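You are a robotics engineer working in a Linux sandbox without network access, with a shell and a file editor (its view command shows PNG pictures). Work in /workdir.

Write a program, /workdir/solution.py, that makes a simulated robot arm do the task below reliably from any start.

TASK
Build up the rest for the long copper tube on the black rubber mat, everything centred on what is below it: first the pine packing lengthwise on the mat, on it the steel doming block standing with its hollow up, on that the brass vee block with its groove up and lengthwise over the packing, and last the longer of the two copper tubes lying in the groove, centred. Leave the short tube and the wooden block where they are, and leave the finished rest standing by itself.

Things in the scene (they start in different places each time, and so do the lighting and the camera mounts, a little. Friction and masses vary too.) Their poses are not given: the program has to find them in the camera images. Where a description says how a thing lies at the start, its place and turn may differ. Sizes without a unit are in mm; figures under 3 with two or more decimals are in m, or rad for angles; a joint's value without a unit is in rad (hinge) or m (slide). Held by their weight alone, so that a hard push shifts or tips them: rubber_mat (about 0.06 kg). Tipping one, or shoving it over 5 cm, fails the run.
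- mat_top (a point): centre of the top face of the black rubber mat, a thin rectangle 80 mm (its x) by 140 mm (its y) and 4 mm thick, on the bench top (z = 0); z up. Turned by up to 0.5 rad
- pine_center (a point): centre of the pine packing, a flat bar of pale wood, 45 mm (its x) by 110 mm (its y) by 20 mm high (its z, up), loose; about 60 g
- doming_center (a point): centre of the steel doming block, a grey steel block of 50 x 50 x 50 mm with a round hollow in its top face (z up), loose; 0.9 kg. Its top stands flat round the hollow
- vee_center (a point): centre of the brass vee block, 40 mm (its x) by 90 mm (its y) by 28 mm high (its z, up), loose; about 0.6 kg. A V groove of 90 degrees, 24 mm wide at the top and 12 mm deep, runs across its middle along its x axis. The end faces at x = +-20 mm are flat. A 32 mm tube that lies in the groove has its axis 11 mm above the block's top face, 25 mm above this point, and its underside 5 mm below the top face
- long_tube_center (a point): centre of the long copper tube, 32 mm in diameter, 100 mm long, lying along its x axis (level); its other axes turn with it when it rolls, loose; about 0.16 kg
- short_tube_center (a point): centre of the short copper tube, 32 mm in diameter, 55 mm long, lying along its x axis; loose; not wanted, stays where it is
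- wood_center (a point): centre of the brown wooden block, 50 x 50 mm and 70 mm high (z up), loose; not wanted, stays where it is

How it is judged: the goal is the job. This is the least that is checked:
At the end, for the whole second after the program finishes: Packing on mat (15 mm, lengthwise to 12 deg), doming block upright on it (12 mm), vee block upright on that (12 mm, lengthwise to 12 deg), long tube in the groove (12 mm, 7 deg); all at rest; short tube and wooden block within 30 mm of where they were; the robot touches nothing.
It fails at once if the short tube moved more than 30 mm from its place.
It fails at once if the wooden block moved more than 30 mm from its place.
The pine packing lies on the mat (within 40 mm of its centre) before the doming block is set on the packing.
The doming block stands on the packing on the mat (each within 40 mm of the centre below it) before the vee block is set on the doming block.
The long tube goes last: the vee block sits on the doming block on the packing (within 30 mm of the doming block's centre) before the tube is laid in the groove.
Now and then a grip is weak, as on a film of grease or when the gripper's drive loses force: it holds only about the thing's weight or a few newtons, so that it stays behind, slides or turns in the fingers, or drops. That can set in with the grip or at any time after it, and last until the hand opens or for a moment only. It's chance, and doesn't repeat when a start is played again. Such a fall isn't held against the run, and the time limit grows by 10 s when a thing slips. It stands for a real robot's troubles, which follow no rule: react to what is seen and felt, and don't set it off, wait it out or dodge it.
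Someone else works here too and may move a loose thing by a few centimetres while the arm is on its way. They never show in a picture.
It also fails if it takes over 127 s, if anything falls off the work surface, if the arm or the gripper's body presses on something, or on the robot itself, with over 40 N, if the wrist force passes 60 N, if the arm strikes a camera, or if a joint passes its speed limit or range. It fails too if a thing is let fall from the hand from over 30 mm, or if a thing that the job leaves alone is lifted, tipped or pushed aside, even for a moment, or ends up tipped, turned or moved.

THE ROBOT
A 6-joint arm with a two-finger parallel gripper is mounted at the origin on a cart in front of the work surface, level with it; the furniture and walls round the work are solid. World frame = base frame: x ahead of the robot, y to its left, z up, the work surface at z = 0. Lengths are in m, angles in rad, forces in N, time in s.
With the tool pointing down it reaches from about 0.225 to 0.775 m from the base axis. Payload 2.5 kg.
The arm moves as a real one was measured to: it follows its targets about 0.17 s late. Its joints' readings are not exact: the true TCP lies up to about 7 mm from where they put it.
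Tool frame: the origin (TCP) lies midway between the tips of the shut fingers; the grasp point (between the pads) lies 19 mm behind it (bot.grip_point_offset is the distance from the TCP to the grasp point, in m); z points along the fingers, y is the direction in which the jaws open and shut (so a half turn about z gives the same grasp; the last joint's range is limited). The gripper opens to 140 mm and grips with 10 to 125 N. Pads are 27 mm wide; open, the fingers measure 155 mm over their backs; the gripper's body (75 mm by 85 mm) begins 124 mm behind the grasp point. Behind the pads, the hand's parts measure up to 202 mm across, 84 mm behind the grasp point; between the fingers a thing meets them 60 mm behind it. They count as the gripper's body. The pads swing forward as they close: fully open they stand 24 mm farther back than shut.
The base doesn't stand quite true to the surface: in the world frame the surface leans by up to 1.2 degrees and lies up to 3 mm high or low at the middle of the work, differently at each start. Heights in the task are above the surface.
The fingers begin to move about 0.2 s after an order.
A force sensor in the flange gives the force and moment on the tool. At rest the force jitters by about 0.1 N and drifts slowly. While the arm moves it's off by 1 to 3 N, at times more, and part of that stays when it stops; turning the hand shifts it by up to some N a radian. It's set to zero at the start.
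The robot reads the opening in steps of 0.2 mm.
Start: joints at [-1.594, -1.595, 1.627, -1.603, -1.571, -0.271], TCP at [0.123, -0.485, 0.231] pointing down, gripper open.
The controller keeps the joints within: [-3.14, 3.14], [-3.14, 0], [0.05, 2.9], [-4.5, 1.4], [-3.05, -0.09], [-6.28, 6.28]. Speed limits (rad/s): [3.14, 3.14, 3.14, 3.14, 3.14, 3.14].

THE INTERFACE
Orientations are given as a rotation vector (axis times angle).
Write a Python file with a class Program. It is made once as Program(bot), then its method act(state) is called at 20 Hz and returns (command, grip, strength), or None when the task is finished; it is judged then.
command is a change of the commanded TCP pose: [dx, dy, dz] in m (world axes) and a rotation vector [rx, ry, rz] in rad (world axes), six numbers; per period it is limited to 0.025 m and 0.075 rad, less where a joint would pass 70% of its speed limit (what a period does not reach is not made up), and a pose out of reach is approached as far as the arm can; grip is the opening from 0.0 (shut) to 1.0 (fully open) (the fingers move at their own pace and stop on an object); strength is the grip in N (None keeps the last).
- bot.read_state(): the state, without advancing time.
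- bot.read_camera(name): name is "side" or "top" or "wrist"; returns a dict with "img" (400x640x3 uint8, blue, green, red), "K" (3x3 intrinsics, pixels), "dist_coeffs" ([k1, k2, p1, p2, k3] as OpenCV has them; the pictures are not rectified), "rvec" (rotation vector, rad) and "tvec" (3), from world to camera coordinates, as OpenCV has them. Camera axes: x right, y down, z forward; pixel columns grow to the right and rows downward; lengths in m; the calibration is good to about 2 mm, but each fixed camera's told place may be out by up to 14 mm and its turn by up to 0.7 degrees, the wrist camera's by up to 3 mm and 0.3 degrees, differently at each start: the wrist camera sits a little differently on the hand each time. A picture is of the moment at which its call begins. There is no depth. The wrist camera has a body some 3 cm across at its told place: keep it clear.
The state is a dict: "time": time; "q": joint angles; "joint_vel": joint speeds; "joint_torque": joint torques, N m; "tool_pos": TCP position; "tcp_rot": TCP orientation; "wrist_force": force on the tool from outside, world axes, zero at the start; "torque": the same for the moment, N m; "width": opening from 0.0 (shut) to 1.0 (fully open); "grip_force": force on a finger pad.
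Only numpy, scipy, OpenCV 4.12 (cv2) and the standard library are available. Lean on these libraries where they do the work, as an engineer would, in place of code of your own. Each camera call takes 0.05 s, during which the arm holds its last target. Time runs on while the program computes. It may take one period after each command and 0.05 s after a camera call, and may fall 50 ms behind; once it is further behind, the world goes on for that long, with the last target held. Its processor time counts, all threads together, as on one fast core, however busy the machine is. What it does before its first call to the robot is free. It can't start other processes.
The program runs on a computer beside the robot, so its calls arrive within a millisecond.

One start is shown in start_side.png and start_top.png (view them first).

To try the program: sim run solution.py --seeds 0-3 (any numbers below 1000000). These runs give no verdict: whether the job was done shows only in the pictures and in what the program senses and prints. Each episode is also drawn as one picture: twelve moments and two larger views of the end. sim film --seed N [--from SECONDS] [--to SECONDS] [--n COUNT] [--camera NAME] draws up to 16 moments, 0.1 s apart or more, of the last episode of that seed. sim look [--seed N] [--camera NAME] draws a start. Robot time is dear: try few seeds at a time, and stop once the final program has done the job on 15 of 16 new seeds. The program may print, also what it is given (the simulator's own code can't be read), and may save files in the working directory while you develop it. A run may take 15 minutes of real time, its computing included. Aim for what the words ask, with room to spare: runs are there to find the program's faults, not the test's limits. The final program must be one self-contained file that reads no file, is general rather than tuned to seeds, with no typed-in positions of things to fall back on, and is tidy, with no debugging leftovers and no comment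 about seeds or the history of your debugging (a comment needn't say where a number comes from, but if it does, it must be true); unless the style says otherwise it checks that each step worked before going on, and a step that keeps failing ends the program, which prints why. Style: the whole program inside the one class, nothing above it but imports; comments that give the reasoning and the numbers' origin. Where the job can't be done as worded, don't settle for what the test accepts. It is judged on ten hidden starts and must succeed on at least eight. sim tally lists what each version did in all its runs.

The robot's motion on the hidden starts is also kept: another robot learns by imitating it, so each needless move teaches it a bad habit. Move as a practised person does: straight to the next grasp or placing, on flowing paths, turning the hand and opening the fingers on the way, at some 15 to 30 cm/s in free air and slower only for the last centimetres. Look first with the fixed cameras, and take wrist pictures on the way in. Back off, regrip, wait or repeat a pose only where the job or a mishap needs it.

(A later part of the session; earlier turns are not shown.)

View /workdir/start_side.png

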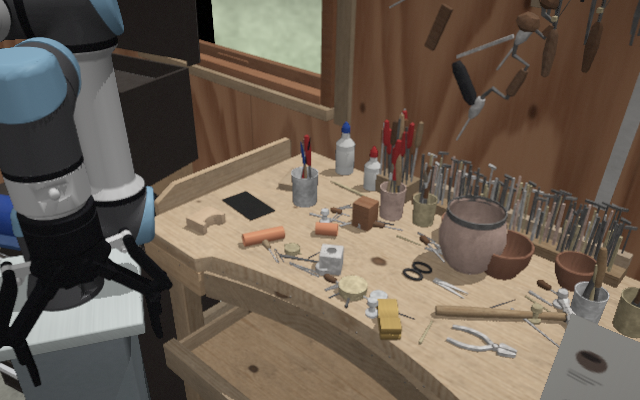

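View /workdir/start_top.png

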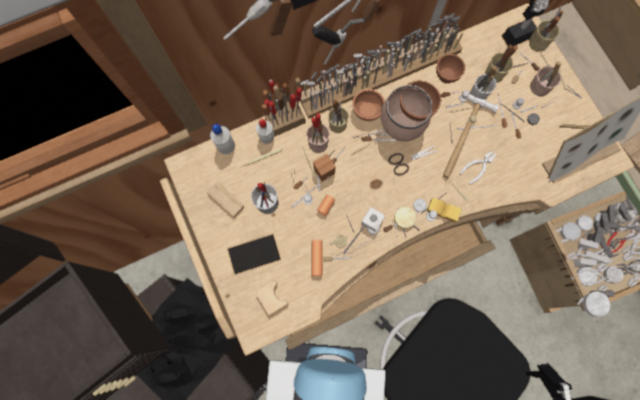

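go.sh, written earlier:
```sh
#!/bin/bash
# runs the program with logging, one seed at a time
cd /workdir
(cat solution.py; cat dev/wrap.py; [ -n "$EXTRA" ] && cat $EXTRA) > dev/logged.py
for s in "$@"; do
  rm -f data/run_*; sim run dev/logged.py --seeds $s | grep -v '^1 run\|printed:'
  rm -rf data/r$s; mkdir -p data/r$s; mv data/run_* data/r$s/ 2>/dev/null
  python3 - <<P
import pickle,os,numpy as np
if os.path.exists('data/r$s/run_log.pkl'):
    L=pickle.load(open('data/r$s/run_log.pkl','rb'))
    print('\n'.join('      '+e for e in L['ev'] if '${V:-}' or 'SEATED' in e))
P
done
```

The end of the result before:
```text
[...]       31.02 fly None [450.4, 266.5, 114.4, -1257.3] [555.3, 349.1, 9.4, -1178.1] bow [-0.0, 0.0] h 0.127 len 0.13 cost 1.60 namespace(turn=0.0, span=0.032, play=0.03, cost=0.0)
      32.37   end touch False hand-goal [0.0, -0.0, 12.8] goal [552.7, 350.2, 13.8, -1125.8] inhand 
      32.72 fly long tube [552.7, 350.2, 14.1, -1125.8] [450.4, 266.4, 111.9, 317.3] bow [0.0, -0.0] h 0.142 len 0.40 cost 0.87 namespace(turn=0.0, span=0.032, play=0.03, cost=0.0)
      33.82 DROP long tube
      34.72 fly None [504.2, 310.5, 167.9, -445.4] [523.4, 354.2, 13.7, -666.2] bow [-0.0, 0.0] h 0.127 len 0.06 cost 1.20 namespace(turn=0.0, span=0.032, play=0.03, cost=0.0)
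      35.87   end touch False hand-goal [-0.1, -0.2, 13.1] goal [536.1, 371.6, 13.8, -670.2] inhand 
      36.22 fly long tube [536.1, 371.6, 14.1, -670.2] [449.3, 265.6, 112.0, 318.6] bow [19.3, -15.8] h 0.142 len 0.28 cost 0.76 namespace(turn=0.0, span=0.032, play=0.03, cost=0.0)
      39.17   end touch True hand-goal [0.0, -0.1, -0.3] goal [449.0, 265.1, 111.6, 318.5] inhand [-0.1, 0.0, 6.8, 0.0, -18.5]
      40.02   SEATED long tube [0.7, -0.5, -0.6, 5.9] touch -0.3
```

```bash
cd /workdir && cat > /tmp/e.py <<'E'
import sys; sys.path.insert(0,'dev'); from ed import rep
rep('''            # The side camera gives 0.8 at most, so this and all weaker candidates cannot win.''','''            # The side camera gives a true find about 0.8 at best, so weaker candidates are not tried.''')
rep('''            within[np.hypot(*np.meshgrid(*(origin[k] + step * np.arange(free.shape[1 - k]) for k in (0, 1)))) > 0.785] = 0
''','''            x, y = origin[0] + step * np.arange(columns), origin[1] + step * np.arange(rows)
            within[np.hypot(x, y[:, None]) > self.REACH[1] + 0.01] = 0
''')
rep("if not 0.225 < np.hypot(*thing.pose[:2]) < 0.775:","if not self.REACH[0] < np.hypot(*thing.pose[:2]) < self.REACH[1]:")
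rep("    FULL_OPENING = 0.140\n","    FULL_OPENING = 0.140\n    REACH = (0.225, 0.775)\n")
rep('''            slips = [(drop, 0) for drop in (0, 0.007, 0.014, 0.021, 0.028)] + [(0.003, t) for t in (0.2, -0.2, 0.45, -0.45)]
''','''            # It can slide down by about half its height plus the pads' overlap, or swing about the pads.
            slips = [(0.007 * k, 0) for k in range(5)] + [(0.003, tilt) for tilt in (0.2, -0.2, 0.45, -0.45)]
''')
rep('''        best = max(filter(None, fits), key=lambda f: f.matched * f.strength * (1.15 if f is fits[0] else 1), default=None)
''','''        best = max(filter(None, fits), default=None,
                   key=lambda fit: fit.matched * fit.strength * (1.15 if fit is fits[0] else 1))
''')
rep("# It can slide down by about half its height plus the pads' overlap, or swing about the pads.","# It may have slid down, by up to some 30 mm before it drops, or swung about the pads.")
rep('''            places = [([*thing.pose[:2], self.bench_height() + self.SIZE[name][2] / 2], reach), (self.seat(name), 0.06)]
''','''            on_bench = [*thing.pose[:2], self.bench_height() + self.SIZE[name][2] / 2]
            places = [(on_bench, reach), (self.seat(name), 0.06)]
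''')
rep('''    The top camera gives a rough map (to some 25 mm). The wrist camera refines each pose on the
    way in by fitting the thing's known edges, watches the thing in the fingers, and checks it
''','''    The fixed cameras give a rough map (to some 25 mm). The wrist camera refines each pose on the
    way in by fitting the thing's known edges, watches the thing in the fingers, and checks it
''')
rep("Fits a thing's edges to a wrist picture, starting","Fits a thing's edges to a picture, starting")
rep("may be smeared: this","may be smeared: this")
E
python3 /tmp/e.py; awk 'length>120{print FILENAME": "FNR": "length}' solution.py; python3 -m pyflakes solution.py 2>&1 | head; OMP_NUM_THREADS=1 python3 dev/ttop.py "range(48)" | awk '{printf "%s:%s%s ", $1,$(NF-2),$(NF-1)}'; echo; dev/go.sh 47 31 20 22
```

```text
0:0.77/0.72(0.75,0.03) 1:0.72/0.69(0.76,0.45) 2:0.83/0.71(0.73,0.04) 3:0.76/0.72(0.76,-0.03) 4:0.82/0.71(0.66,0.12) 5:0.76/0.70(0.77,-0.02) 6:0.71/0.68(0.77,0.43) 7:0.73/0.73(0.74,-0.02) 8:0.76/0.71(0.71,-0.04) 9:0.78/0.70(0.78,0.00) 10:0.78/0.71(0.69,0.01) 11:0.74/0.73(0.75,0.43) 12:0.78/0.73(0.73,0.01) 13:0.75/0.73(0.83,-0.04) 14:0.75/0.74(0.75,0.05) 15:0.80/0.70(0.71,0.07) 16:0.82/0.69(0.69,0.01) 17:0.76/0.72(0.73,0.03) 18:0.78/0.75(0.74,0.04) 19:0.87/0.73(0.61,0.06) 20:0.73/0.72(0.73,-0.03) 21:0.81/0.69(0.71,0.03) 22:0.91/0.71(0.59,-0.09) 23:0.74/0.70(0.78,0.42) 24:0.71/0.59(0.73,0.04) 25:0.84/0.68(0.70,0.02) 26:0.76/0.73(0.76,0.01) 27:0.73/0.69(0.78,0.43) 28:0.79/0.74(0.73,0.05) 29:0.83/0.71(0.73,0.03) 30:0.73/0.72(0.69,0.00) 31:0.85/0.66(0.62,0.12) 32:0.80/0.66(0.71,0.05) 33:0.76/0.73(0.75,0.03) 34:0.78/0.64(0.77,-0.03) 35:0.79/0.66(0.76,-0.02) 36:0.82/0.73(0.71,0.01) 37:0.76/0.70(0.76,0.02) 38:0.77/0.73(0.75,0.00) 39:0.83/0.73(0.71,-0.03) 40:0.77/0.72(0.71,-0.02) 41:0.77/0.72(0.70,0.00) 42:0.78/0.72(0.76,0.03) 43:0.83/0.71(0.73,0.03) 44:0.87/0.72(0.58,0.06) 45:0.74/0.70(0.79,0.43) 46:0.82/0.73(0.70,0.08) 47:0.73/0.67(0.79,0.45) 
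seed 47: ran (63.03 s, 0.83 s of it while the program computed)
  peaks (forces smoothed over 0.04 s; joint_speed as a share of its limit): {'wrist_N': 11.93, 'joint_speed': 0.44}
    27.7 s: the vee block has been shifted, so the long tube was put down again.
    39.4 s: the vee block has been shifted, so the long tube was put down again.
    50.8 s: the vee block has been shifted, so the long tube was put down again.
    The rest is built.
seed 47 drawn, picture: /workdir/pics/film_86_47.png
      8.21   SEATED packing [-0.1, -0.1, -1.1, 9.6] touch -1.7
      13.71   SEATED doming block [-0.6, -0.3, -0.5, 7.0] touch -23.5
      20.31   SEATED vee block [-0.2, 0.4, -0.5, -0.7] touch -0.3
      31.61   SEATED vee block [-0.1, 0.2, -0.1, 5.3] touch -21.2
      43.33   SEATED vee block [-0.1, 0.1, -0.2, 6.5] touch 0.6
      54.68   SEATED vee block [-0.0, 0.4, -0.3, -0.3] touch -21.1
      61.73   SEATED long tube [-0.0, 0.4, -1.4, -0.5] touch -2.6
seed 31: ran (32.95 s, 1.15 s of it while the program computed)
  peaks (forces smoothed over 0.04 s; joint_speed as a share of its limit): {'wrist_N': 10.78, 'joint_speed': 0.33}; upsets: ['pine_packing was moved 18 mm at 4.6 s']
    The rest is built.
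seed 31 drawn, picture: /workdir/pics/film_87_31.png
      10.05   SEATED packing [-0.0, -0.4, -1.6, 0.5] touch -0.7
      16.70   SEATED doming block [-0.6, -0.4, -2.7, -14.9] touch -24.5
      23.45   SEATED vee block [-0.2, -0.1, -1.1, -1.2] touch -0.9
      31.65   SEATED long tube [0.1, -0.3, -0.9, 2.6] touch -1.8
seed 20: ran (28.47 s, 0.78 s of it while the program computed)
  peaks (forces smoothed over 0.04 s; joint_speed as a share of its limit): {'wrist_N': 10.85, 'joint_speed': 0.42}; upsets: ['pine_packing was moved 26 mm at 2.9 s']
    The rest is built.
seed 20 drawn, picture: /workdir/pics/film_88_20.png
      8.93   SEATED packing [-0.1, 0.1, -3.6, -1.3] touch -4.9
      13.97   SEATED doming block [-1.3, -0.6, -0.5, 11.7] touch -24.2
      21.23   SEATED vee block [-0.4, -0.4, -0.5, 2.2] touch -1.5
      27.18   SEATED long tube [-0.2, -0.5, -1.2, 7.5] touch -1.7
seed 22: ran (29.33 s, 0.73 s of it while the program computed)
  peaks (forces smoothed over 0.04 s; joint_speed as a share of its limit): {'wrist_N': 16.37, 'joint_speed': 0.36}
    The rest is built.
seed 22 drawn, picture: /workdir/pics/film_89_22.png
      7.98   SEATED packing [0.1, -0.0, -2.6, 0.5] touch -24.9
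      14.43   SEATED doming block [-0.9, 0.1, -2.7, -1.1] touch -3.1
      21.93   SEATED vee block [-0.2, 0.2, -1.4, 0.3] touch -24.0
      28.03   SEATED long tube [0.1, -0.1, -2.4, -0.9] touch -2.5
```

```bash
cd /workdir && python3 dev/show.py 47 19.8 25.6 f | grep -v "long tube"; python3 dev/show.py 47 22.5 25.6 p;  python3 - <<'E'
import sys; sys.path.insert(0,'dev'); from lg import load
print('\n'.join(e[:190] for e in load(47,False)[0]['ev'] if 19<float(e.split()[0])<33))
E
```

View /workdir/pics/c.png

```text
20.01 vee block [ 0.444  0.166  0.08  -1.954] [  443.4   165.9    88.6 -1956.7] sight 0.81 match 1.00
20.01 vee block [ 0.444  0.166  0.08  -1.954] [  443.4   165.9    88.2 -1955.4] sight 0.86 match 1.00
20.21 vee block [ 0.443  0.166  0.082 -1.954] [  443.3   166.     89.  -1955.2] sight 1.00 match 1.00
24.36 vee block [ 0.597  0.044  0.128 -2.148] [  437.1   168.9    85.9 -1997.4] sight 0.79 match 0.67
24.36 vee block [ 0.597  0.044  0.128 -2.148] [  436.    169.7    85.1 -1977.2] sight 0.79 match 0.80
19.76   end touch True hand-goal [-0.5, -0.0, -0.3] goal [443.7, 165.8, 79.9, -1954.1] inhand [0.3, 0.0, 9.3, 0.0, 6.3]
20.31   SEATED vee block [-0.2, 0.4, -0.5, -0.7] touch -0.3
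20.31 fly None [443.7, 165.8, 109.2, -1954.1] [711.9, -46.2, 0.6, -2288.4] bow [0.0, 0.0] h 0.123 len 0.34 cost 2.52 namespace(turn=1.5707963267948966, span=0.1, play=0.022, cost=0.4)
22.51   end touch False hand-goal [0.1, -0.0, 11.0] goal [713.9, -47.5, -1.4, -2294.0] inhand 
22.86 fly long tube [713.9, -47.5, -1.4, -2294.0] [443.3, 166.0, 97.6, -1954.8] bow [-0.0, -0.0] h 0.128 len 0.34 cost 0.74 namespace(turn=1.5707963267948966, span=0.1, play=0.022, cost=0.4)
24.36 fly long tube [558.1, 74.3, 127.6, -2099.1] [713.9, -47.5, -1.4, -2294.0] bow [0.0, 0.0] h 0.128 len 0.20 cost 1.34 namespace(turn=1.5707963267948966, span=0.1, play=0.022, cost=0.4)
26.81   end touch True hand-goal [-0.2, 0.0, 1.3] goal [713.3, -48.1, -2.0, -2294.0] inhand [-0.8, 0.0, 17.0, 1570.8, -6.4]
27.71 fly None [713.3, -48.1, 96.7, -2294.0] [436.0, 169.7, 77.1, -1977.2] bow [-0.0, -0.0] h 0.139 len 0.35 cost 1.12 namespace(turn=0.0, span=0.04, play=0.03, cost=0.0)
29.66   end touch False hand-goal [0.4, -0.3, 10.2] goal [440.2, 166.7, 82.8, -1948.8] inhand 
30.01 fly vee block [440.2, 166.7, 82.8, -1948.8] [443.6, 165.6, 81.1, -1954.1] bow [0.0, 0.0] h 0.113 len 0.00 cost 0.34 namespace(turn=0.0, span=0.04, play=0.03, cost=0.0)
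31.06   end touch True hand-goal [-0.4, -0.0, -21.2] goal [443.6, 165.7, 105.0, -1954.1] inhand [0.1, 0.0, 6.2, 0.0, -7.0]
31.61   SEATED vee block [-0.1, 0.2, -0.1, 5.3] touch -21.2
31.61 fly None [443.6, 165.7, 113.4, -1954.1] [713.4, -48.1, 2.3, -2292.5] bow [0.0, 0.0] h 0.123 len 0.34 cost 2.52 namespace(turn=1.5707963267948966, span=0.1, play=0.022, cost=0.4)
```

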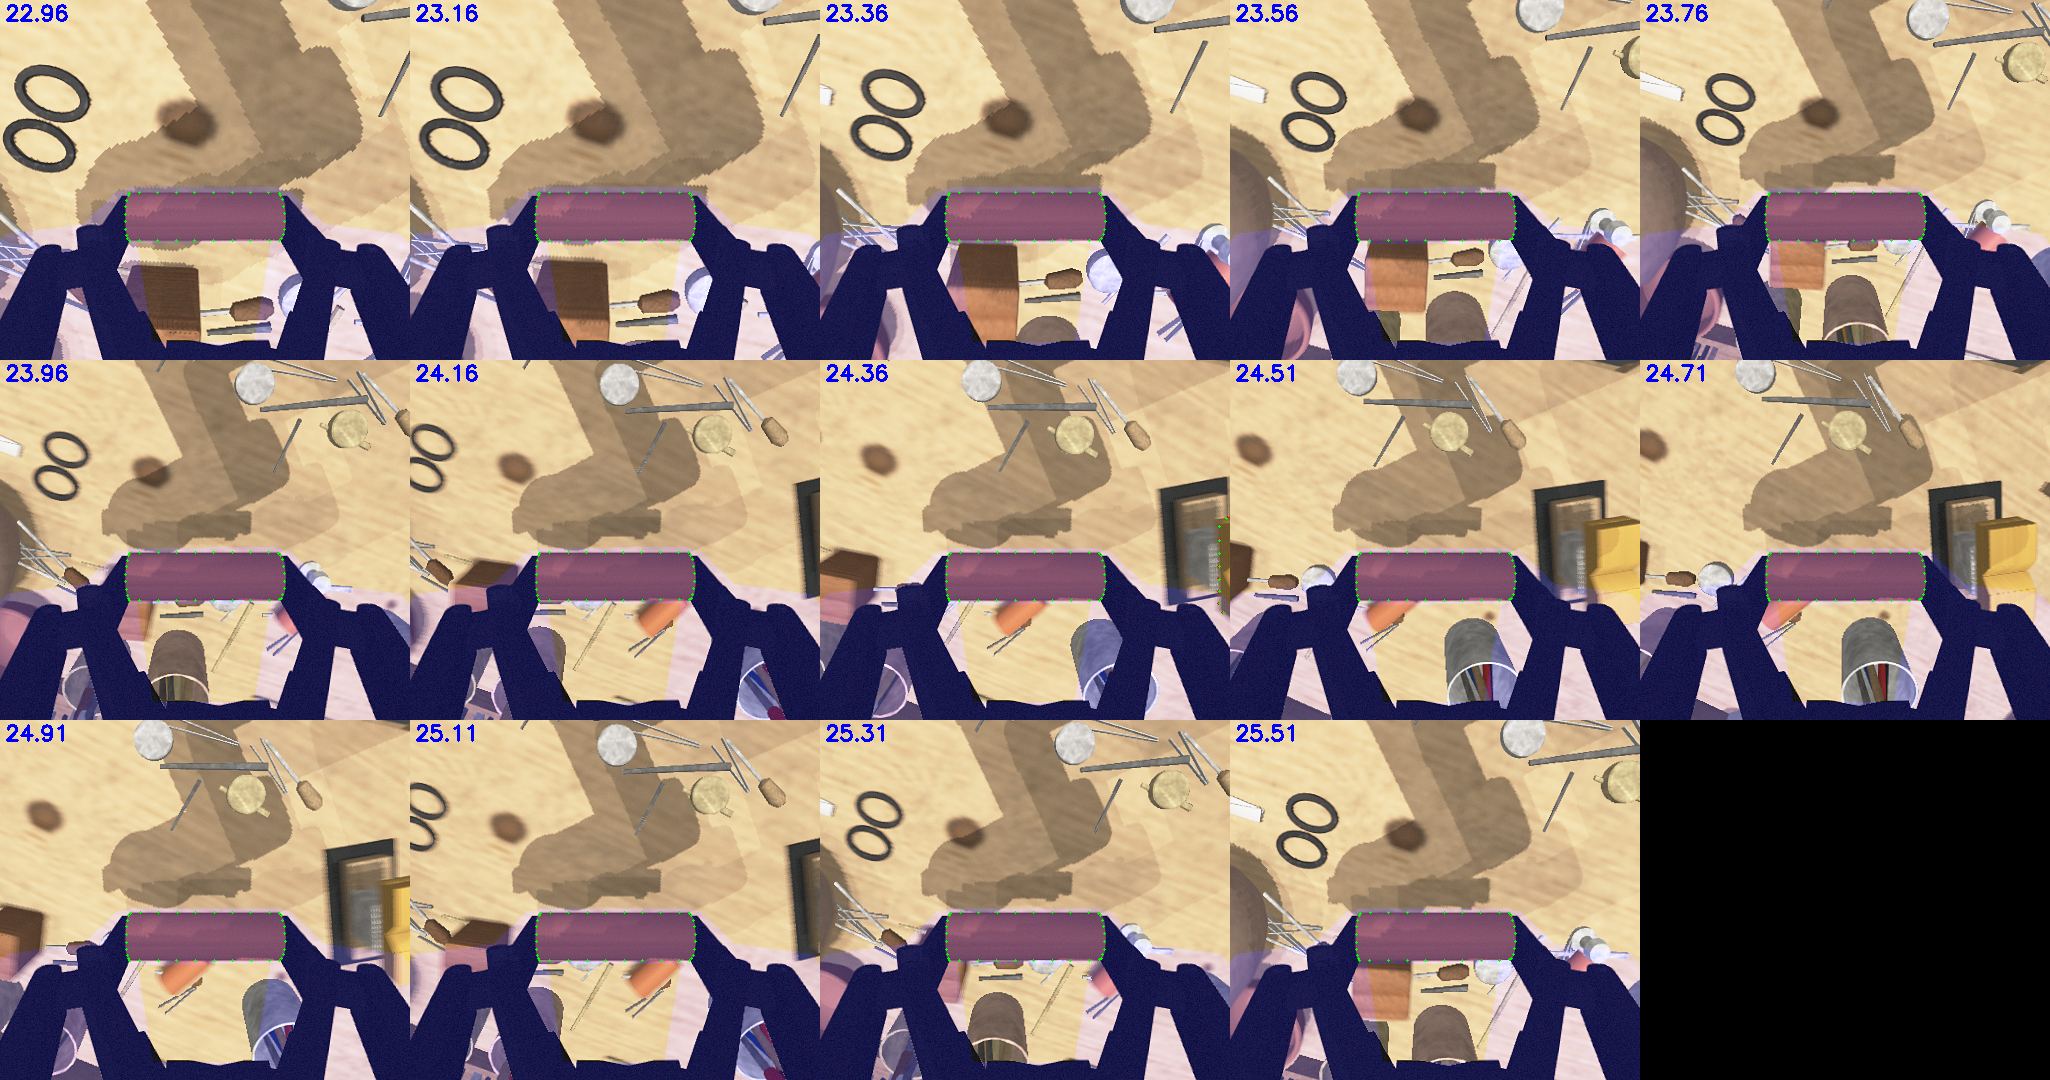

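```bash
cd /workdir && cat > /tmp/e.py <<'E'
import sys; sys.path.insert(0,'dev'); from ed import rep
rep('''            if self.disturbed(support):
                raise self.NewRoute(f"the {support} has been shifted")
''','''            to_home, to_seat = (np.hypot(*(pose - view.hand)[:2]) for pose in (thing.home, below.pose))
            # One picture, or a distant one, is not enough to turn back on.
            if to_seat < 0.08 and below.sightings >= 2 and self.disturbed(support):
                raise self.NewRoute(f"the {support} has been shifted")
''')
rep('''< 0.4 * self.strength
            to_home, to_seat = (np.hypot(*(pose - view.hand)[:2]) for pose in (thing.home, below.pose))
''','''< 0.4 * self.strength
''')
rep('''        if thing.sightings and np.hypot(*change[:2]) > 0.007:
''','''        # It has been moved if the change is more than a picture errs: 8 mm was seen from 0.2 m, on the move.
        if thing.sightings and np.hypot(*change[:2]) > 0.006 + 0.03 * np.hypot(*(thing.pose - view.hand)[:2]):
''')
rep('''        if name in self.STACK:
            # What has to be handled lies within the arm's reach.
            x, y = origin[0] + step * np.arange(columns), origin[1] + step * np.arange(rows)
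            within[np.hypot(x, y[:, None]) > self.REACH[1] + 0.01] = 0
''','''        # What has to be handled lies within reach; the other things matter only near it.
        x, y = origin[0] + step * np.arange(columns), origin[1] + step * np.arange(rows)
        within[np.hypot(x, y[:, None]) > self.REACH[1] + (0.01 if name in self.STACK else 0.05)] = 0
''')
E
python3 /tmp/e.py; OMP_NUM_THREADS=1 python3 dev/ttop.py "range(48)" | awk '{printf "%s:%s%s ", $1,$(NF-2),$(NF-1)}'; echo;  python3 - <<'E'
import pickle,cv2,numpy as np
cv2.imwrite('pics/c.png',np.hstack([cv2.resize(pickle.load(open(f'data/s{s}.pkl','rb'))['top']['img'][20:300,150:500],None,fx=2,fy=2) for s in (13,6,47)]))
E
```

View /workdir/pics/c.png

```text
0:0.77/0.37(0.75,0.03) 1:0.69/0.22(0.79,-0.01) 2:0.83/0.29(0.73,0.04) 3:0.76/0.56(0.76,-0.03) 4:0.82/0.39(0.66,0.12) 5:0.76/0.53(0.77,-0.02) 6:0.68/0.53(0.80,-0.04) 7:0.73/0.36(0.74,-0.02) 8:0.76/0.58(0.71,-0.04) 9:0.78/0.42(0.78,0.00) 10:0.78/0.31(0.69,0.01) 11:0.73/0.56(0.71,0.01) 12:0.78/0.30(0.73,0.01) 13:0.75/0.23(0.81,-0.04) 14:0.75/0.31(0.75,0.05) 15:0.80/0.35(0.71,0.07) 16:0.82/0.55(0.69,0.01) 17:0.76/0.23(0.73,0.03) 18:0.78/0.41(0.74,0.04) 19:0.87/0.22(0.61,0.06) 20:0.73/0.55(0.73,-0.03) 21:0.81/0.14(0.71,0.03) 22:0.91/0.44(0.59,-0.09) 23:0.70/0.55(0.74,-0.00) 24:0.71/0.40(0.73,0.04) 25:0.84/0.55(0.70,0.02) 26:0.76/0.41(0.76,0.01) 27:0.69/0.55(0.78,-0.02) 28:0.79/0.19(0.73,0.05) 29:0.83/0.52(0.73,0.03) 30:0.73/0.53(0.69,0.00) 31:0.85/0.34(0.62,0.12) 32:0.80/0.31(0.71,0.05) 33:0.76/0.43(0.75,0.03) 34:0.78/0.53(0.77,-0.03) 35:0.79/0.28(0.76,-0.02) 36:0.82/0.56(0.71,0.01) 37:0.76/0.31(0.76,0.02) 38:0.77/0.33(0.75,0.00) 39:0.83/0.54(0.71,-0.03) 40:0.77/0.52(0.71,-0.02) 41:0.77/0.38(0.70,0.00) 42:0.78/0.57(0.76,0.03) 43:0.83/0.23(0.73,0.03) 44:0.87/0.44(0.58,0.06) 45:0.70/0.55(0.74,-0.01) 46:0.82/0.53(0.70,0.08) 47:0.67/0.27(0.79,-0.00)
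```

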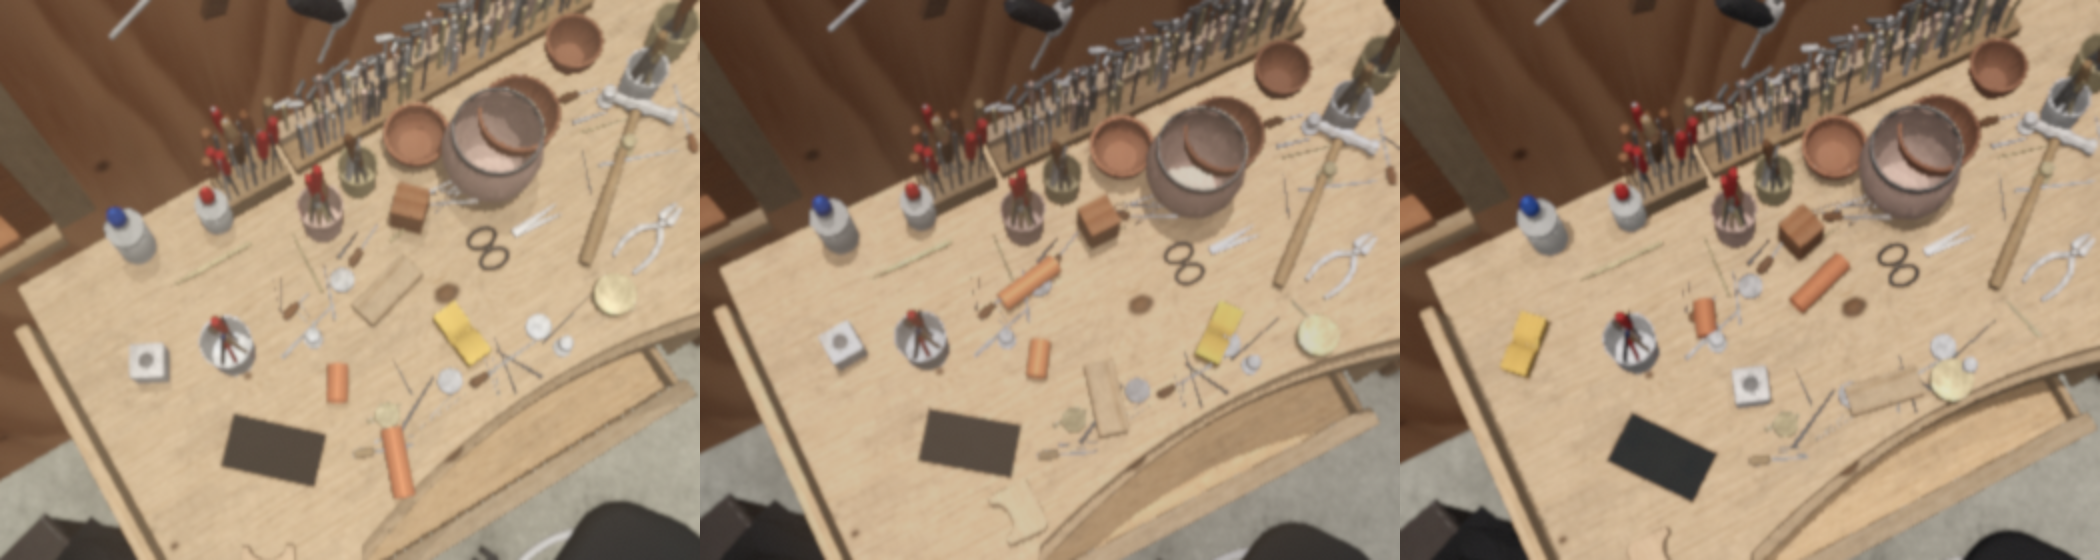

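```bash
cd /workdir && cat > /tmp/e.py <<'E'
import sys; sys.path.insert(0,'dev'); from ed import rep
rep('''            # One picture, or a distant one, is not enough to turn back on.
            if to_seat < 0.08 and below.sightings >= 2 and self.disturbed(support):''','''            # Distant pictures are too rough to turn back on.
            if to_seat < 0.08 and self.disturbed(support):''')
rep('''        """Has a thing that was set in place since been shifted by two thirds of what the task allows?"""
        return name != "mat" and np.any(np.greater(self.off_seat(name)[:2], (0.008, 0.14)))''','''        """Do two pictures show a thing that was set in place shifted by two thirds of what the task allows?"""
        return (name != "mat" and self.things[name].sightings >= 2
                and np.any(np.greater(self.off_seat(name)[:2], (0.008, 0.14))))''')
rep("# It has been moved if the change is more than a picture errs: 8 mm was seen from 0.2 m, on the move.","# It has been moved if the change is more than a picture errs, which from 0.2 m away can be 8 mm.")
rep("true finds scored 0.48 and more.","in pictures, true finds score about 0.5 and more.")
E
python3 /tmp/e.py; awk 'length>120{print FNR": "length}' solution.py; sed -n '40,82p;172,250p;334,362p;428,458p;695,755p' solution.py; dev/go.sh 47
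```

```text
    # top, 11 mm below its axis.
    GRASP = {"packing": (0.004, 15), "doming block": (0.010, 40),
             "vee block": (0.007, 30), "long tube": (0.006, 18)}
    # Fitted to wrist pictures: the hollow's radius, chamfers that stand in for the blocks' rounded
    # edges, and how far the bright bench seems to reach over the mat's edge.
    HOLLOW_RADIUS = 0.0125
    CHAMFER = {"packing": 0.0005, "doming block": 0.002, "vee block": 0.0005, "wooden block": 0.002}
    BLEED = 0.0006
    # The least search score that counts as a find from above; in pictures, true finds score about 0.5 and more.
    MIN_SCORE = 0.4
    # How far a pose may be from the one that an edge fit starts with.
    SPREAD = np.array([0.01, 0.01, 0.008, 0.2])

    FULL_OPENING = 0.140
    REACH = (0.225, 0.775)
    SPEED = 0.27          # free-air speed
    ACCELERATION = 0.6
    TURN_LENGTH = 0.28    # a radian of yaw takes as long as this much travel: about 1 rad/s
    CORNER = 0.05         # lifting, travel and descent overlap by this much
    CLEAR_HEIGHT = 0.085  # over the wooden block (70 mm) and the bench's rail (about 60 mm)
    SIDEWAYS = np.array([1, 1, 0, TURN_LENGTH])
    MAP_STEP = 0.004
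    ATTEMPTS = 4

    def __init__(self, bot):
        cv2.setNumThreads(1)
        self.bot = bot
        self.script = self.job()
        self.state = None
        self.mount_error = np.zeros(3)
        self.things = {}
        self.bench, self.obstacles, self.map_origin = None, [], None
        self.map_shift, self.map_errors = np.zeros(2), []
        self.grip = None      # how the current thing is taken
        self.in_hand = None   # its pose in the hand, with its tilt as a fifth number
        self.slip_signs = 0   # signs that it has slipped, since it was last seen clearly
        self.opening, self.strength = self.FULL_OPENING, None
        self.target = self.sent = None  # where the hand should be, and has been told to be
        self.climb, self.velocity = 0.0, np.zeros(4)
        self.clock, self.periods = 0.0, 0
        self.forces, self.recent = deque(maxlen=10), deque(maxlen=8)

    def act(self, state):
    def place(self, name, support):
        """Sets the thing on its support; or back on the bench if that would come to no good."""
        thing, below = self.things[name], self.things[support]
        gripped_at = self.in_hand[2]

        def seat():
            # The slow part of the descent begins higher if the support's height is not well known.
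            return self.seat(name) + [0, 0, max(2 * self.uncertainty(support)[2] - 0.004, 0), 0]

        def look(view):
            self.track(view, support, partly_hidden=True)
            self.glance(view, support)
            to_home, to_seat = (np.hypot(*(pose - view.hand)[:2]) for pose in (thing.home, below.pose))
            # Distant pictures are too rough to turn back on.
            if to_seat < 0.08 and self.disturbed(support):
                raise self.NewRoute(f"the {support} has been shifted")
            if abs(self.in_hand[4]) > 0.25:
                raise self.NewRoute(f"the {name} has turned in the fingers")
            # A failing grip is best put right at the nearer end of the way.
            failing = gripped_at - self.in_hand[2] > 0.005 or self.state["grip_force"] < 0.4 * self.strength
            if failing and to_home < to_seat / 2:
                raise self.NewRoute(f"the grip on the {name} is failing")

        try:
            yield from self.set_down(name, seat, look,
                                     lambda: self.uncertainty(support)[:2].max() < 0.003 and below.doubts < 3)
        except self.NewRoute as reason:
            yield from self.set_down(name, lambda: thing.home, lambda view: None, lambda: True)
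            raise self.Mishap(f"{reason}, so the {name} was put down again")
        shift, askew, height = self.off_seat(name)
        # About half of what the task allows.
        if shift > 0.006 or askew > 0.08 or height > 0.01:
            raise self.Mishap(f"the {name} sits {1000 * shift:.0f} mm and {np.degrees(askew):.0f} degrees "
                              f"off its place on the {support}")

    def set_down(self, name, seat, watch, trusted):
        """Carries the held thing to `seat()`, lowers it until it is borne, lets go and looks at it."""
        thing = self.things[name]
        route = self.plan_carry(name, self.target, seat(), self.grip)

        def aim():
            pose = seat()
            yaw = self.nearest_yaw(name, pose[3] - self.in_hand[3], route.end[3])
            goal = np.r_[pose[:3] - self.to_world([0, 0, 0, yaw], self.in_hand[:3]), yaw]
            # A tilted thing touches sooner, and one that has slipped unseen may hang by the fingertips.
            goal[2] += self.SIZE[name][0] / 2 * max(abs(np.sin(self.in_hand[4])) - 0.04, 0)
            goal[2] += 0.022 * (self.slip_signs >= 2)
            return goal, goal[2] + 0.018, trusted()

        def look(view):
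            self.track_held(view, name)
            self.hide(view, name, self.held_pose(view.hand))
            watch(view)

        try:
            borne = yield from self.fly(route, aim, look, carrying=name)
        except self.Mishap:
            # A thing that fell is looked for below where it left the hand.
            thing.pose[:2] = self.state["tool_pos"][:2]
            self.check_grip(name)
            borne = False
        if not borne:
            if seat() is not thing.home:
                raise self.NewRoute("its support was not found")
            print(f"{self.state['time']:.1f} s: the bench was not felt under the {name}.")
        self.forget(name, self.held_pose(self.hand_pose(self.state))[:4])
        yield from self.let_go(name)

        # The check is made as the hand starts up; after the last thing it goes well clear.
        top = self.top_of(name)
        clear = top + (0.06 if name == self.STACK[-1] else 0.005)
        yield from self.rise(top + 0.07, look=lambda view: self.track(view, name),
                             until=lambda: thing.sightings >= 2 and self.target[2] > clear)
        if not thing.sightings or thing.doubts > 1:
            thing.lost = True
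            raise self.Mishap(f"the {name} is not where it was let go")

    def let_go(self, name):
        self.opening = self.grip.span + min(self.grip.play, 0.02)

    def search_bench(self, view, name):
        """Best (score, pose) of a thing anywhere ahead of the robot, in a picture from the top camera."""
        yaws = np.arange(0, self.symmetry(name), np.pi / 24)
        area = ([0.55, 0, self.SIZE[name][2] / 2], (0.28, 0.47), yaws, 0.003)
        if name != "packing":
            return self.search(view, name, *area)
        # From above, shadows and scraps can look as much like pine as the pine does, so the side
        # camera has half the say. The two cameras' errors add up to some 35 mm.
        side = self.picture("side")
        view = SimpleNamespace(**{**vars(view), "free": view.free.copy()})
        best = (0.0, None)
        for _ in range(5):
            score, pose = self.search(view, name, *area)
            # The side camera gives a true find about 0.8 at best, so weaker candidates are not tried.
            if (score + 0.8) / 2 < best[0] or pose is None:
                break
            self.hide(view, name, pose)
            face, guess = self.search(side, name, pose[:3], 0.035, pose[3] + np.array([-0.1, 0, 0.1]), 0.002)
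            edges = face and self.fit(side, name, guess, self.SPREAD)
            total = score / 2 + (face + (edges.strength if edges else 0)) / 4
            best = max(best, (total, pose), key=lambda find: find[0])
        return best

    def forget(self, name, pose):
        """Starts a thing's estimate afresh from a rough pose."""
        thing = self.things[name]
        thing.pose, thing.information = np.array(pose), np.zeros((4, 4))
        thing.sightings, thing.seen, thing.doubts, thing.lost = 0, 0.0, 0, False
    def track_held(self, view, name):
        """Follows the thing in the fingers, in case it slides or tilts there."""
        view = SimpleNamespace(**{**vars(view), "blur": 1.0})  # it moves with the camera
        guess = self.held_pose(view.hand)
        spread = np.array([0.004, 0.002, 0.006, 0.05, 0.08])
        fits = [self.fit(view, name, guess, spread)]
        # A passing background can spoil one picture; a slip that is felt, or seen twice, is searched for.
        self.slip_signs += not fits[0] or fits[0].matched < 0.72
        slipped = self.slip_signs >= 2
        if slipped:
            # It may have slid down, by up to some 30 mm before it drops, or swung about the pads.
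            slips = [(0.007 * k, 0) for k in range(5)] + [(0.003, tilt) for tilt in (0.2, -0.2, 0.45, -0.45)]
            fits += [self.fit(view, name, np.r_[guess[:4] - [0, 0, drop, 0], tilt], spread) for drop, tilt in slips]
        # A new pose has to fit clearly better than the old one.
        best = max(filter(None, fits), default=None,
                   key=lambda fit: fit.matched * fit.strength * (1.15 if fit is fits[0] else 1))
        if best and best.matched >= (0.85 if slipped and best is not fits[0] else 0.72):
            # The pads keep it centred and square, whatever else it does.
            x, _, z = self.to_world([0, 0, 0, -view.hand[3]], best.pose[:3] - view.hand[:3])
            self.in_hand += (1.0 if slipped else 0.4) * ([x, 0, z, self.grip.turn, best.pose[4]] - self.in_hand)
            self.slip_signs = 0

    def held_pose(self, hand):
        return np.r_[self.to_world(hand, self.in_hand[:3]), hand[3] + self.in_hand[3], self.in_hand[4]]

    def seat(self, name):
        """Where a thing belongs. The doming block is square, so "lengthwise" comes from the packing."""
        layers = self.STACK[:self.STACK.index(name)]
        pose = self.things[layers[-1]].pose + [0, 0, 0, np.pi / 2 * (name == "long tube")]
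        if name == "vee block":
            pose[3] = self.things["packing"].pose[3]
        waited, lowering, squeeze = 0.0, False, []
        while True:
            # No pictures in the last millimetres: their pauses would blur the feel of the touch.
            landing = lowering and self.target[2] - aim()[0][2] < 0.008 and not (carrying and self.slip_signs)
            dt = self.period(None if landing else look)
            if carrying:
                self.check_grip(carrying)
                # Once settled, the pads' force is steady to 0.2 N unless the thing moves between them.
                squeeze.append(self.state["grip_force"])
                if len(squeeze) > 5 and np.ptp(squeeze[-3:]) > 0.6:
                    self.slip_signs = 2
            goal, gate, sure = aim()
            before, z = self.target, self.target[2]
            if progress > 0 or z > (gate - 0.008 if route.length < 0.03 else route.height - self.CORNER):
                speed = self.pace(route.length - progress, speed, dt, self.SPEED)
                progress = min(progress + speed * dt, route.length)
            share = progress / route.length
            correction = (goal - route.end) * self.SIDEWAYS * min(1, 2 * share) - shift
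            astray = np.linalg.norm(correction * [1, 1, 0, 0.3])
            # Below the gate only small corrections are made; for a large one the hand comes up first.
            drift = self.pace(correction * (astray < 0.006 or z > gate - 0.003), drift, dt, 0.1)
            shift += drift * dt
            self.target = self.along(route, share) + shift / [1, 1, 1, self.TURN_LENGTH]
            self.velocity = (self.target - before) * self.SIDEWAYS / dt

            left = route.length - progress
            lowering = progress > 0 and left + astray < 0.008 and sure
            if lowering:
                # Slowing in proportion to the height left. The arm is stiff and late: a touch
                # peaks at some 3 N per mm/s, so a load creeps the last 4.5 mm, and on until it is borne.
                above = z - goal[2]
                top_speed = 0.009 + 3.5 * max(above - 0.0045, 0) if carrying else 0.03 + 3.5 * above
                self.climb = self.pace(-above - (0.05 if carrying else 0), self.climb, dt, min(top_speed, 0.2))
            elif left < self.CORNER and progress > 0:
                self.climb = self.pace(gate - z, self.climb, dt, 0.2)
            else:
                # From a high start the hand sinks all along the way; a load that has slid down is lifted more.
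                level = route.height + max(route.start[2] - route.height, 0) * (1 - share)
                level += max(goal[2] - route.end[2] - 0.004, 0)
                self.climb = self.pace(level - z, self.climb, dt, 0.2)
            self.target[2] = z + self.climb * dt

            # The force reading wanders by a few N, so a touch is a rise over the last half second.
            if lowering and self.forces[-1] - min(self.forces) > (2.5 if carrying and above < 0.0045 else 6):
                self.target[2], self.climb = self.state["tool_pos"][2], 0.0
                return True
            if lowering and self.target[2] - goal[2] < (-0.045 if carrying else 0.0005):
                return False
            waited += dt * (left < 0.001 and not lowering)
            if waited > 2.0:
                raise self.Mishap("no clear view of the goal")
            yield self.command()

    # ------------------------------------------------------------------ geometry

    @staticmethod
    def ramp(value, zero, one):
        """Soft threshold: 0 at `zero`, 1 at `one`."""
        return np.clip((value - zero) / (one - zero), 0, 1)

    @staticmethod
seed 47: ran (28.67 s, 0.62 s of it while the program computed)
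  peaks (forces smoothed over 0.04 s; joint_speed as a share of its limit): {'wrist_N': 10.81, 'joint_speed': 0.44}
    The rest is built.
seed 47 drawn, picture: /workdir/pics/film_90_47.png
      8.12   SEATED packing [-0.2, -0.1, -1.1, 4.4] touch -1.6
      13.53   SEATED doming block [-0.5, -0.5, -0.4, 4.0] touch -23.7
      20.32   SEATED vee block [-0.3, 0.2, -0.4, -2.6] touch -23.1
      27.38   SEATED long tube [0.0, 0.9, -2.0, -0.8] touch -2.5
```

```bash
cd /workdir && md5sum solution.py && sim run solution.py --seeds 100-103
```

```text
29e7fb97c0e10293879a26db0fb64346  solution.py
seed 100: ran (29.07 s, 0.62 s of it while the program computed)
  peaks (forces smoothed over 0.04 s; joint_speed as a share of its limit): {'wrist_N': 21.11, 'joint_speed': 0.43}
  printed:
    The rest is built.
seed 101: ran (27.62 s, 0.67 s of it while the program computed)
  peaks (forces smoothed over 0.04 s; joint_speed as a share of its limit): {'wrist_N': 11.03, 'joint_speed': 0.43}
  printed:
    The rest is built.
seed 102: ran (29.08 s, 1.13 s of it while the program computed)
  peaks (forces smoothed over 0.04 s; joint_speed as a share of its limit): {'wrist_N': 20.5, 'joint_speed': 0.43}; upsets: ['pine_packing was moved 26 mm at 3.3 s']
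  printed:
    The rest is built.
seed 103: ran (32.17 s, 0.62 s of it while the program computed)
  peaks (forces smoothed over 0.04 s; joint_speed as a share of its limit): {'wrist_N': 14.83, 'joint_speed': 0.48}; upsets: ['pine_packing was moved 18 mm at 3.0 s']
  printed:
    The rest is built.
seed 100 drawn, picture: /workdir/pics/film_94_100.png
seed 101 drawn, picture: /workdir/pics/film_94_101.png
seed 102 drawn, picture: /workdir/pics/film_94_102.png
seed 103 drawn, picture: /workdir/pics/film_94_103.png
4 run
```

```bash
cd /workdir && cat > dev/ends.py <<'E'
import sys,glob,cv2,numpy as np,os
ims=[]
for s in eval(sys.argv[1]):
    f=max(glob.glob(f'pics/film_*_{s}.png'),key=os.path.getmtime); im=cv2.imread(f)
    a=cv2.resize(im[450:675,900:1200][20:190,40:240],(530,450),interpolation=cv2.INTER_CUBIC)
    r=np.hstack([a,im[675:1125,100:500],im[675:1125,700:1100]]).copy(); cv2.putText(r,str(s),(5,440),0,1,(0,255,0),2); ims.append(r)
cv2.imwrite('pics/c.png',np.vstack(ims))
E
python3 dev/ends.py "range(100,104)"
```

View /workdir/pics/c.png

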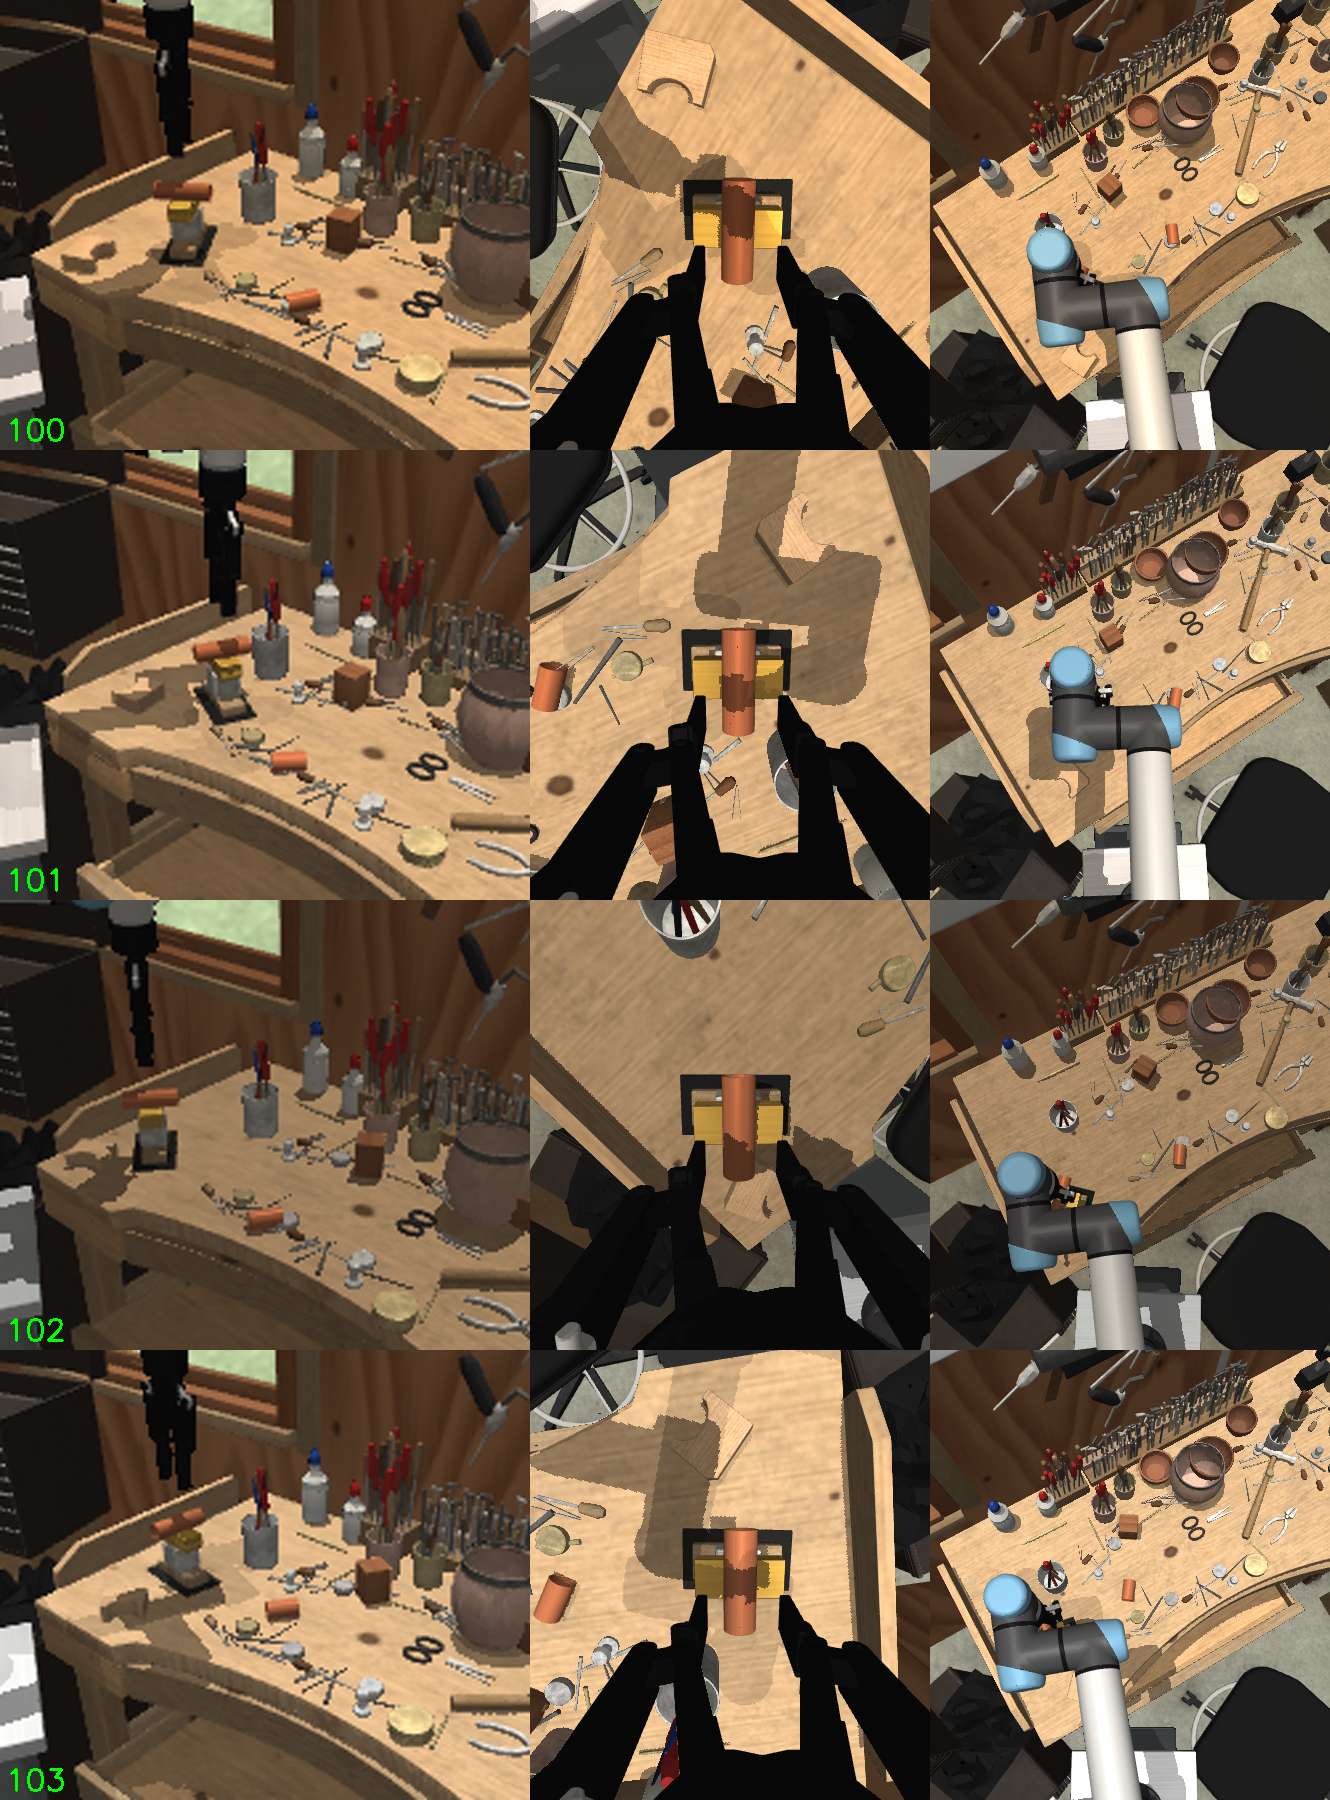

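```bash
cd /workdir && sim run solution.py --seeds 104-107 | grep -v "drawn\|printed:" && python3 dev/ends.py "range(104,108)"
```

View /workdir/pics/c.png

```text
seed 104: ran (30.97 s, 1.18 s of it while the program computed)
  peaks (forces smoothed over 0.04 s; joint_speed as a share of its limit): {'wrist_N': 15.44, 'joint_speed': 0.49}
    The rest is built.
seed 105: ran (32.81 s, 0.76 s of it while the program computed)
  peaks (forces smoothed over 0.04 s; joint_speed as a share of its limit): {'wrist_N': 33.87, 'joint_speed': 0.31}; upsets: ['pine_packing was moved 29 mm at 2.9 s']
    7.5 s: the packing sits 1 mm and 0 degrees off its place on the mat.
    The rest is built.
seed 106: ran (28.62 s, 0.82 s of it while the program computed)
  peaks (forces smoothed over 0.04 s; joint_speed as a share of its limit): {'wrist_N': 20.41, 'joint_speed': 0.37}
    The rest is built.
seed 107: ran (28.03 s, 0.83 s of it while the program computed)
  peaks (forces smoothed over 0.04 s; joint_speed as a share of its limit): {'wrist_N': 20.83, 'joint_speed': 0.39}
    The rest is built.
4 run
```

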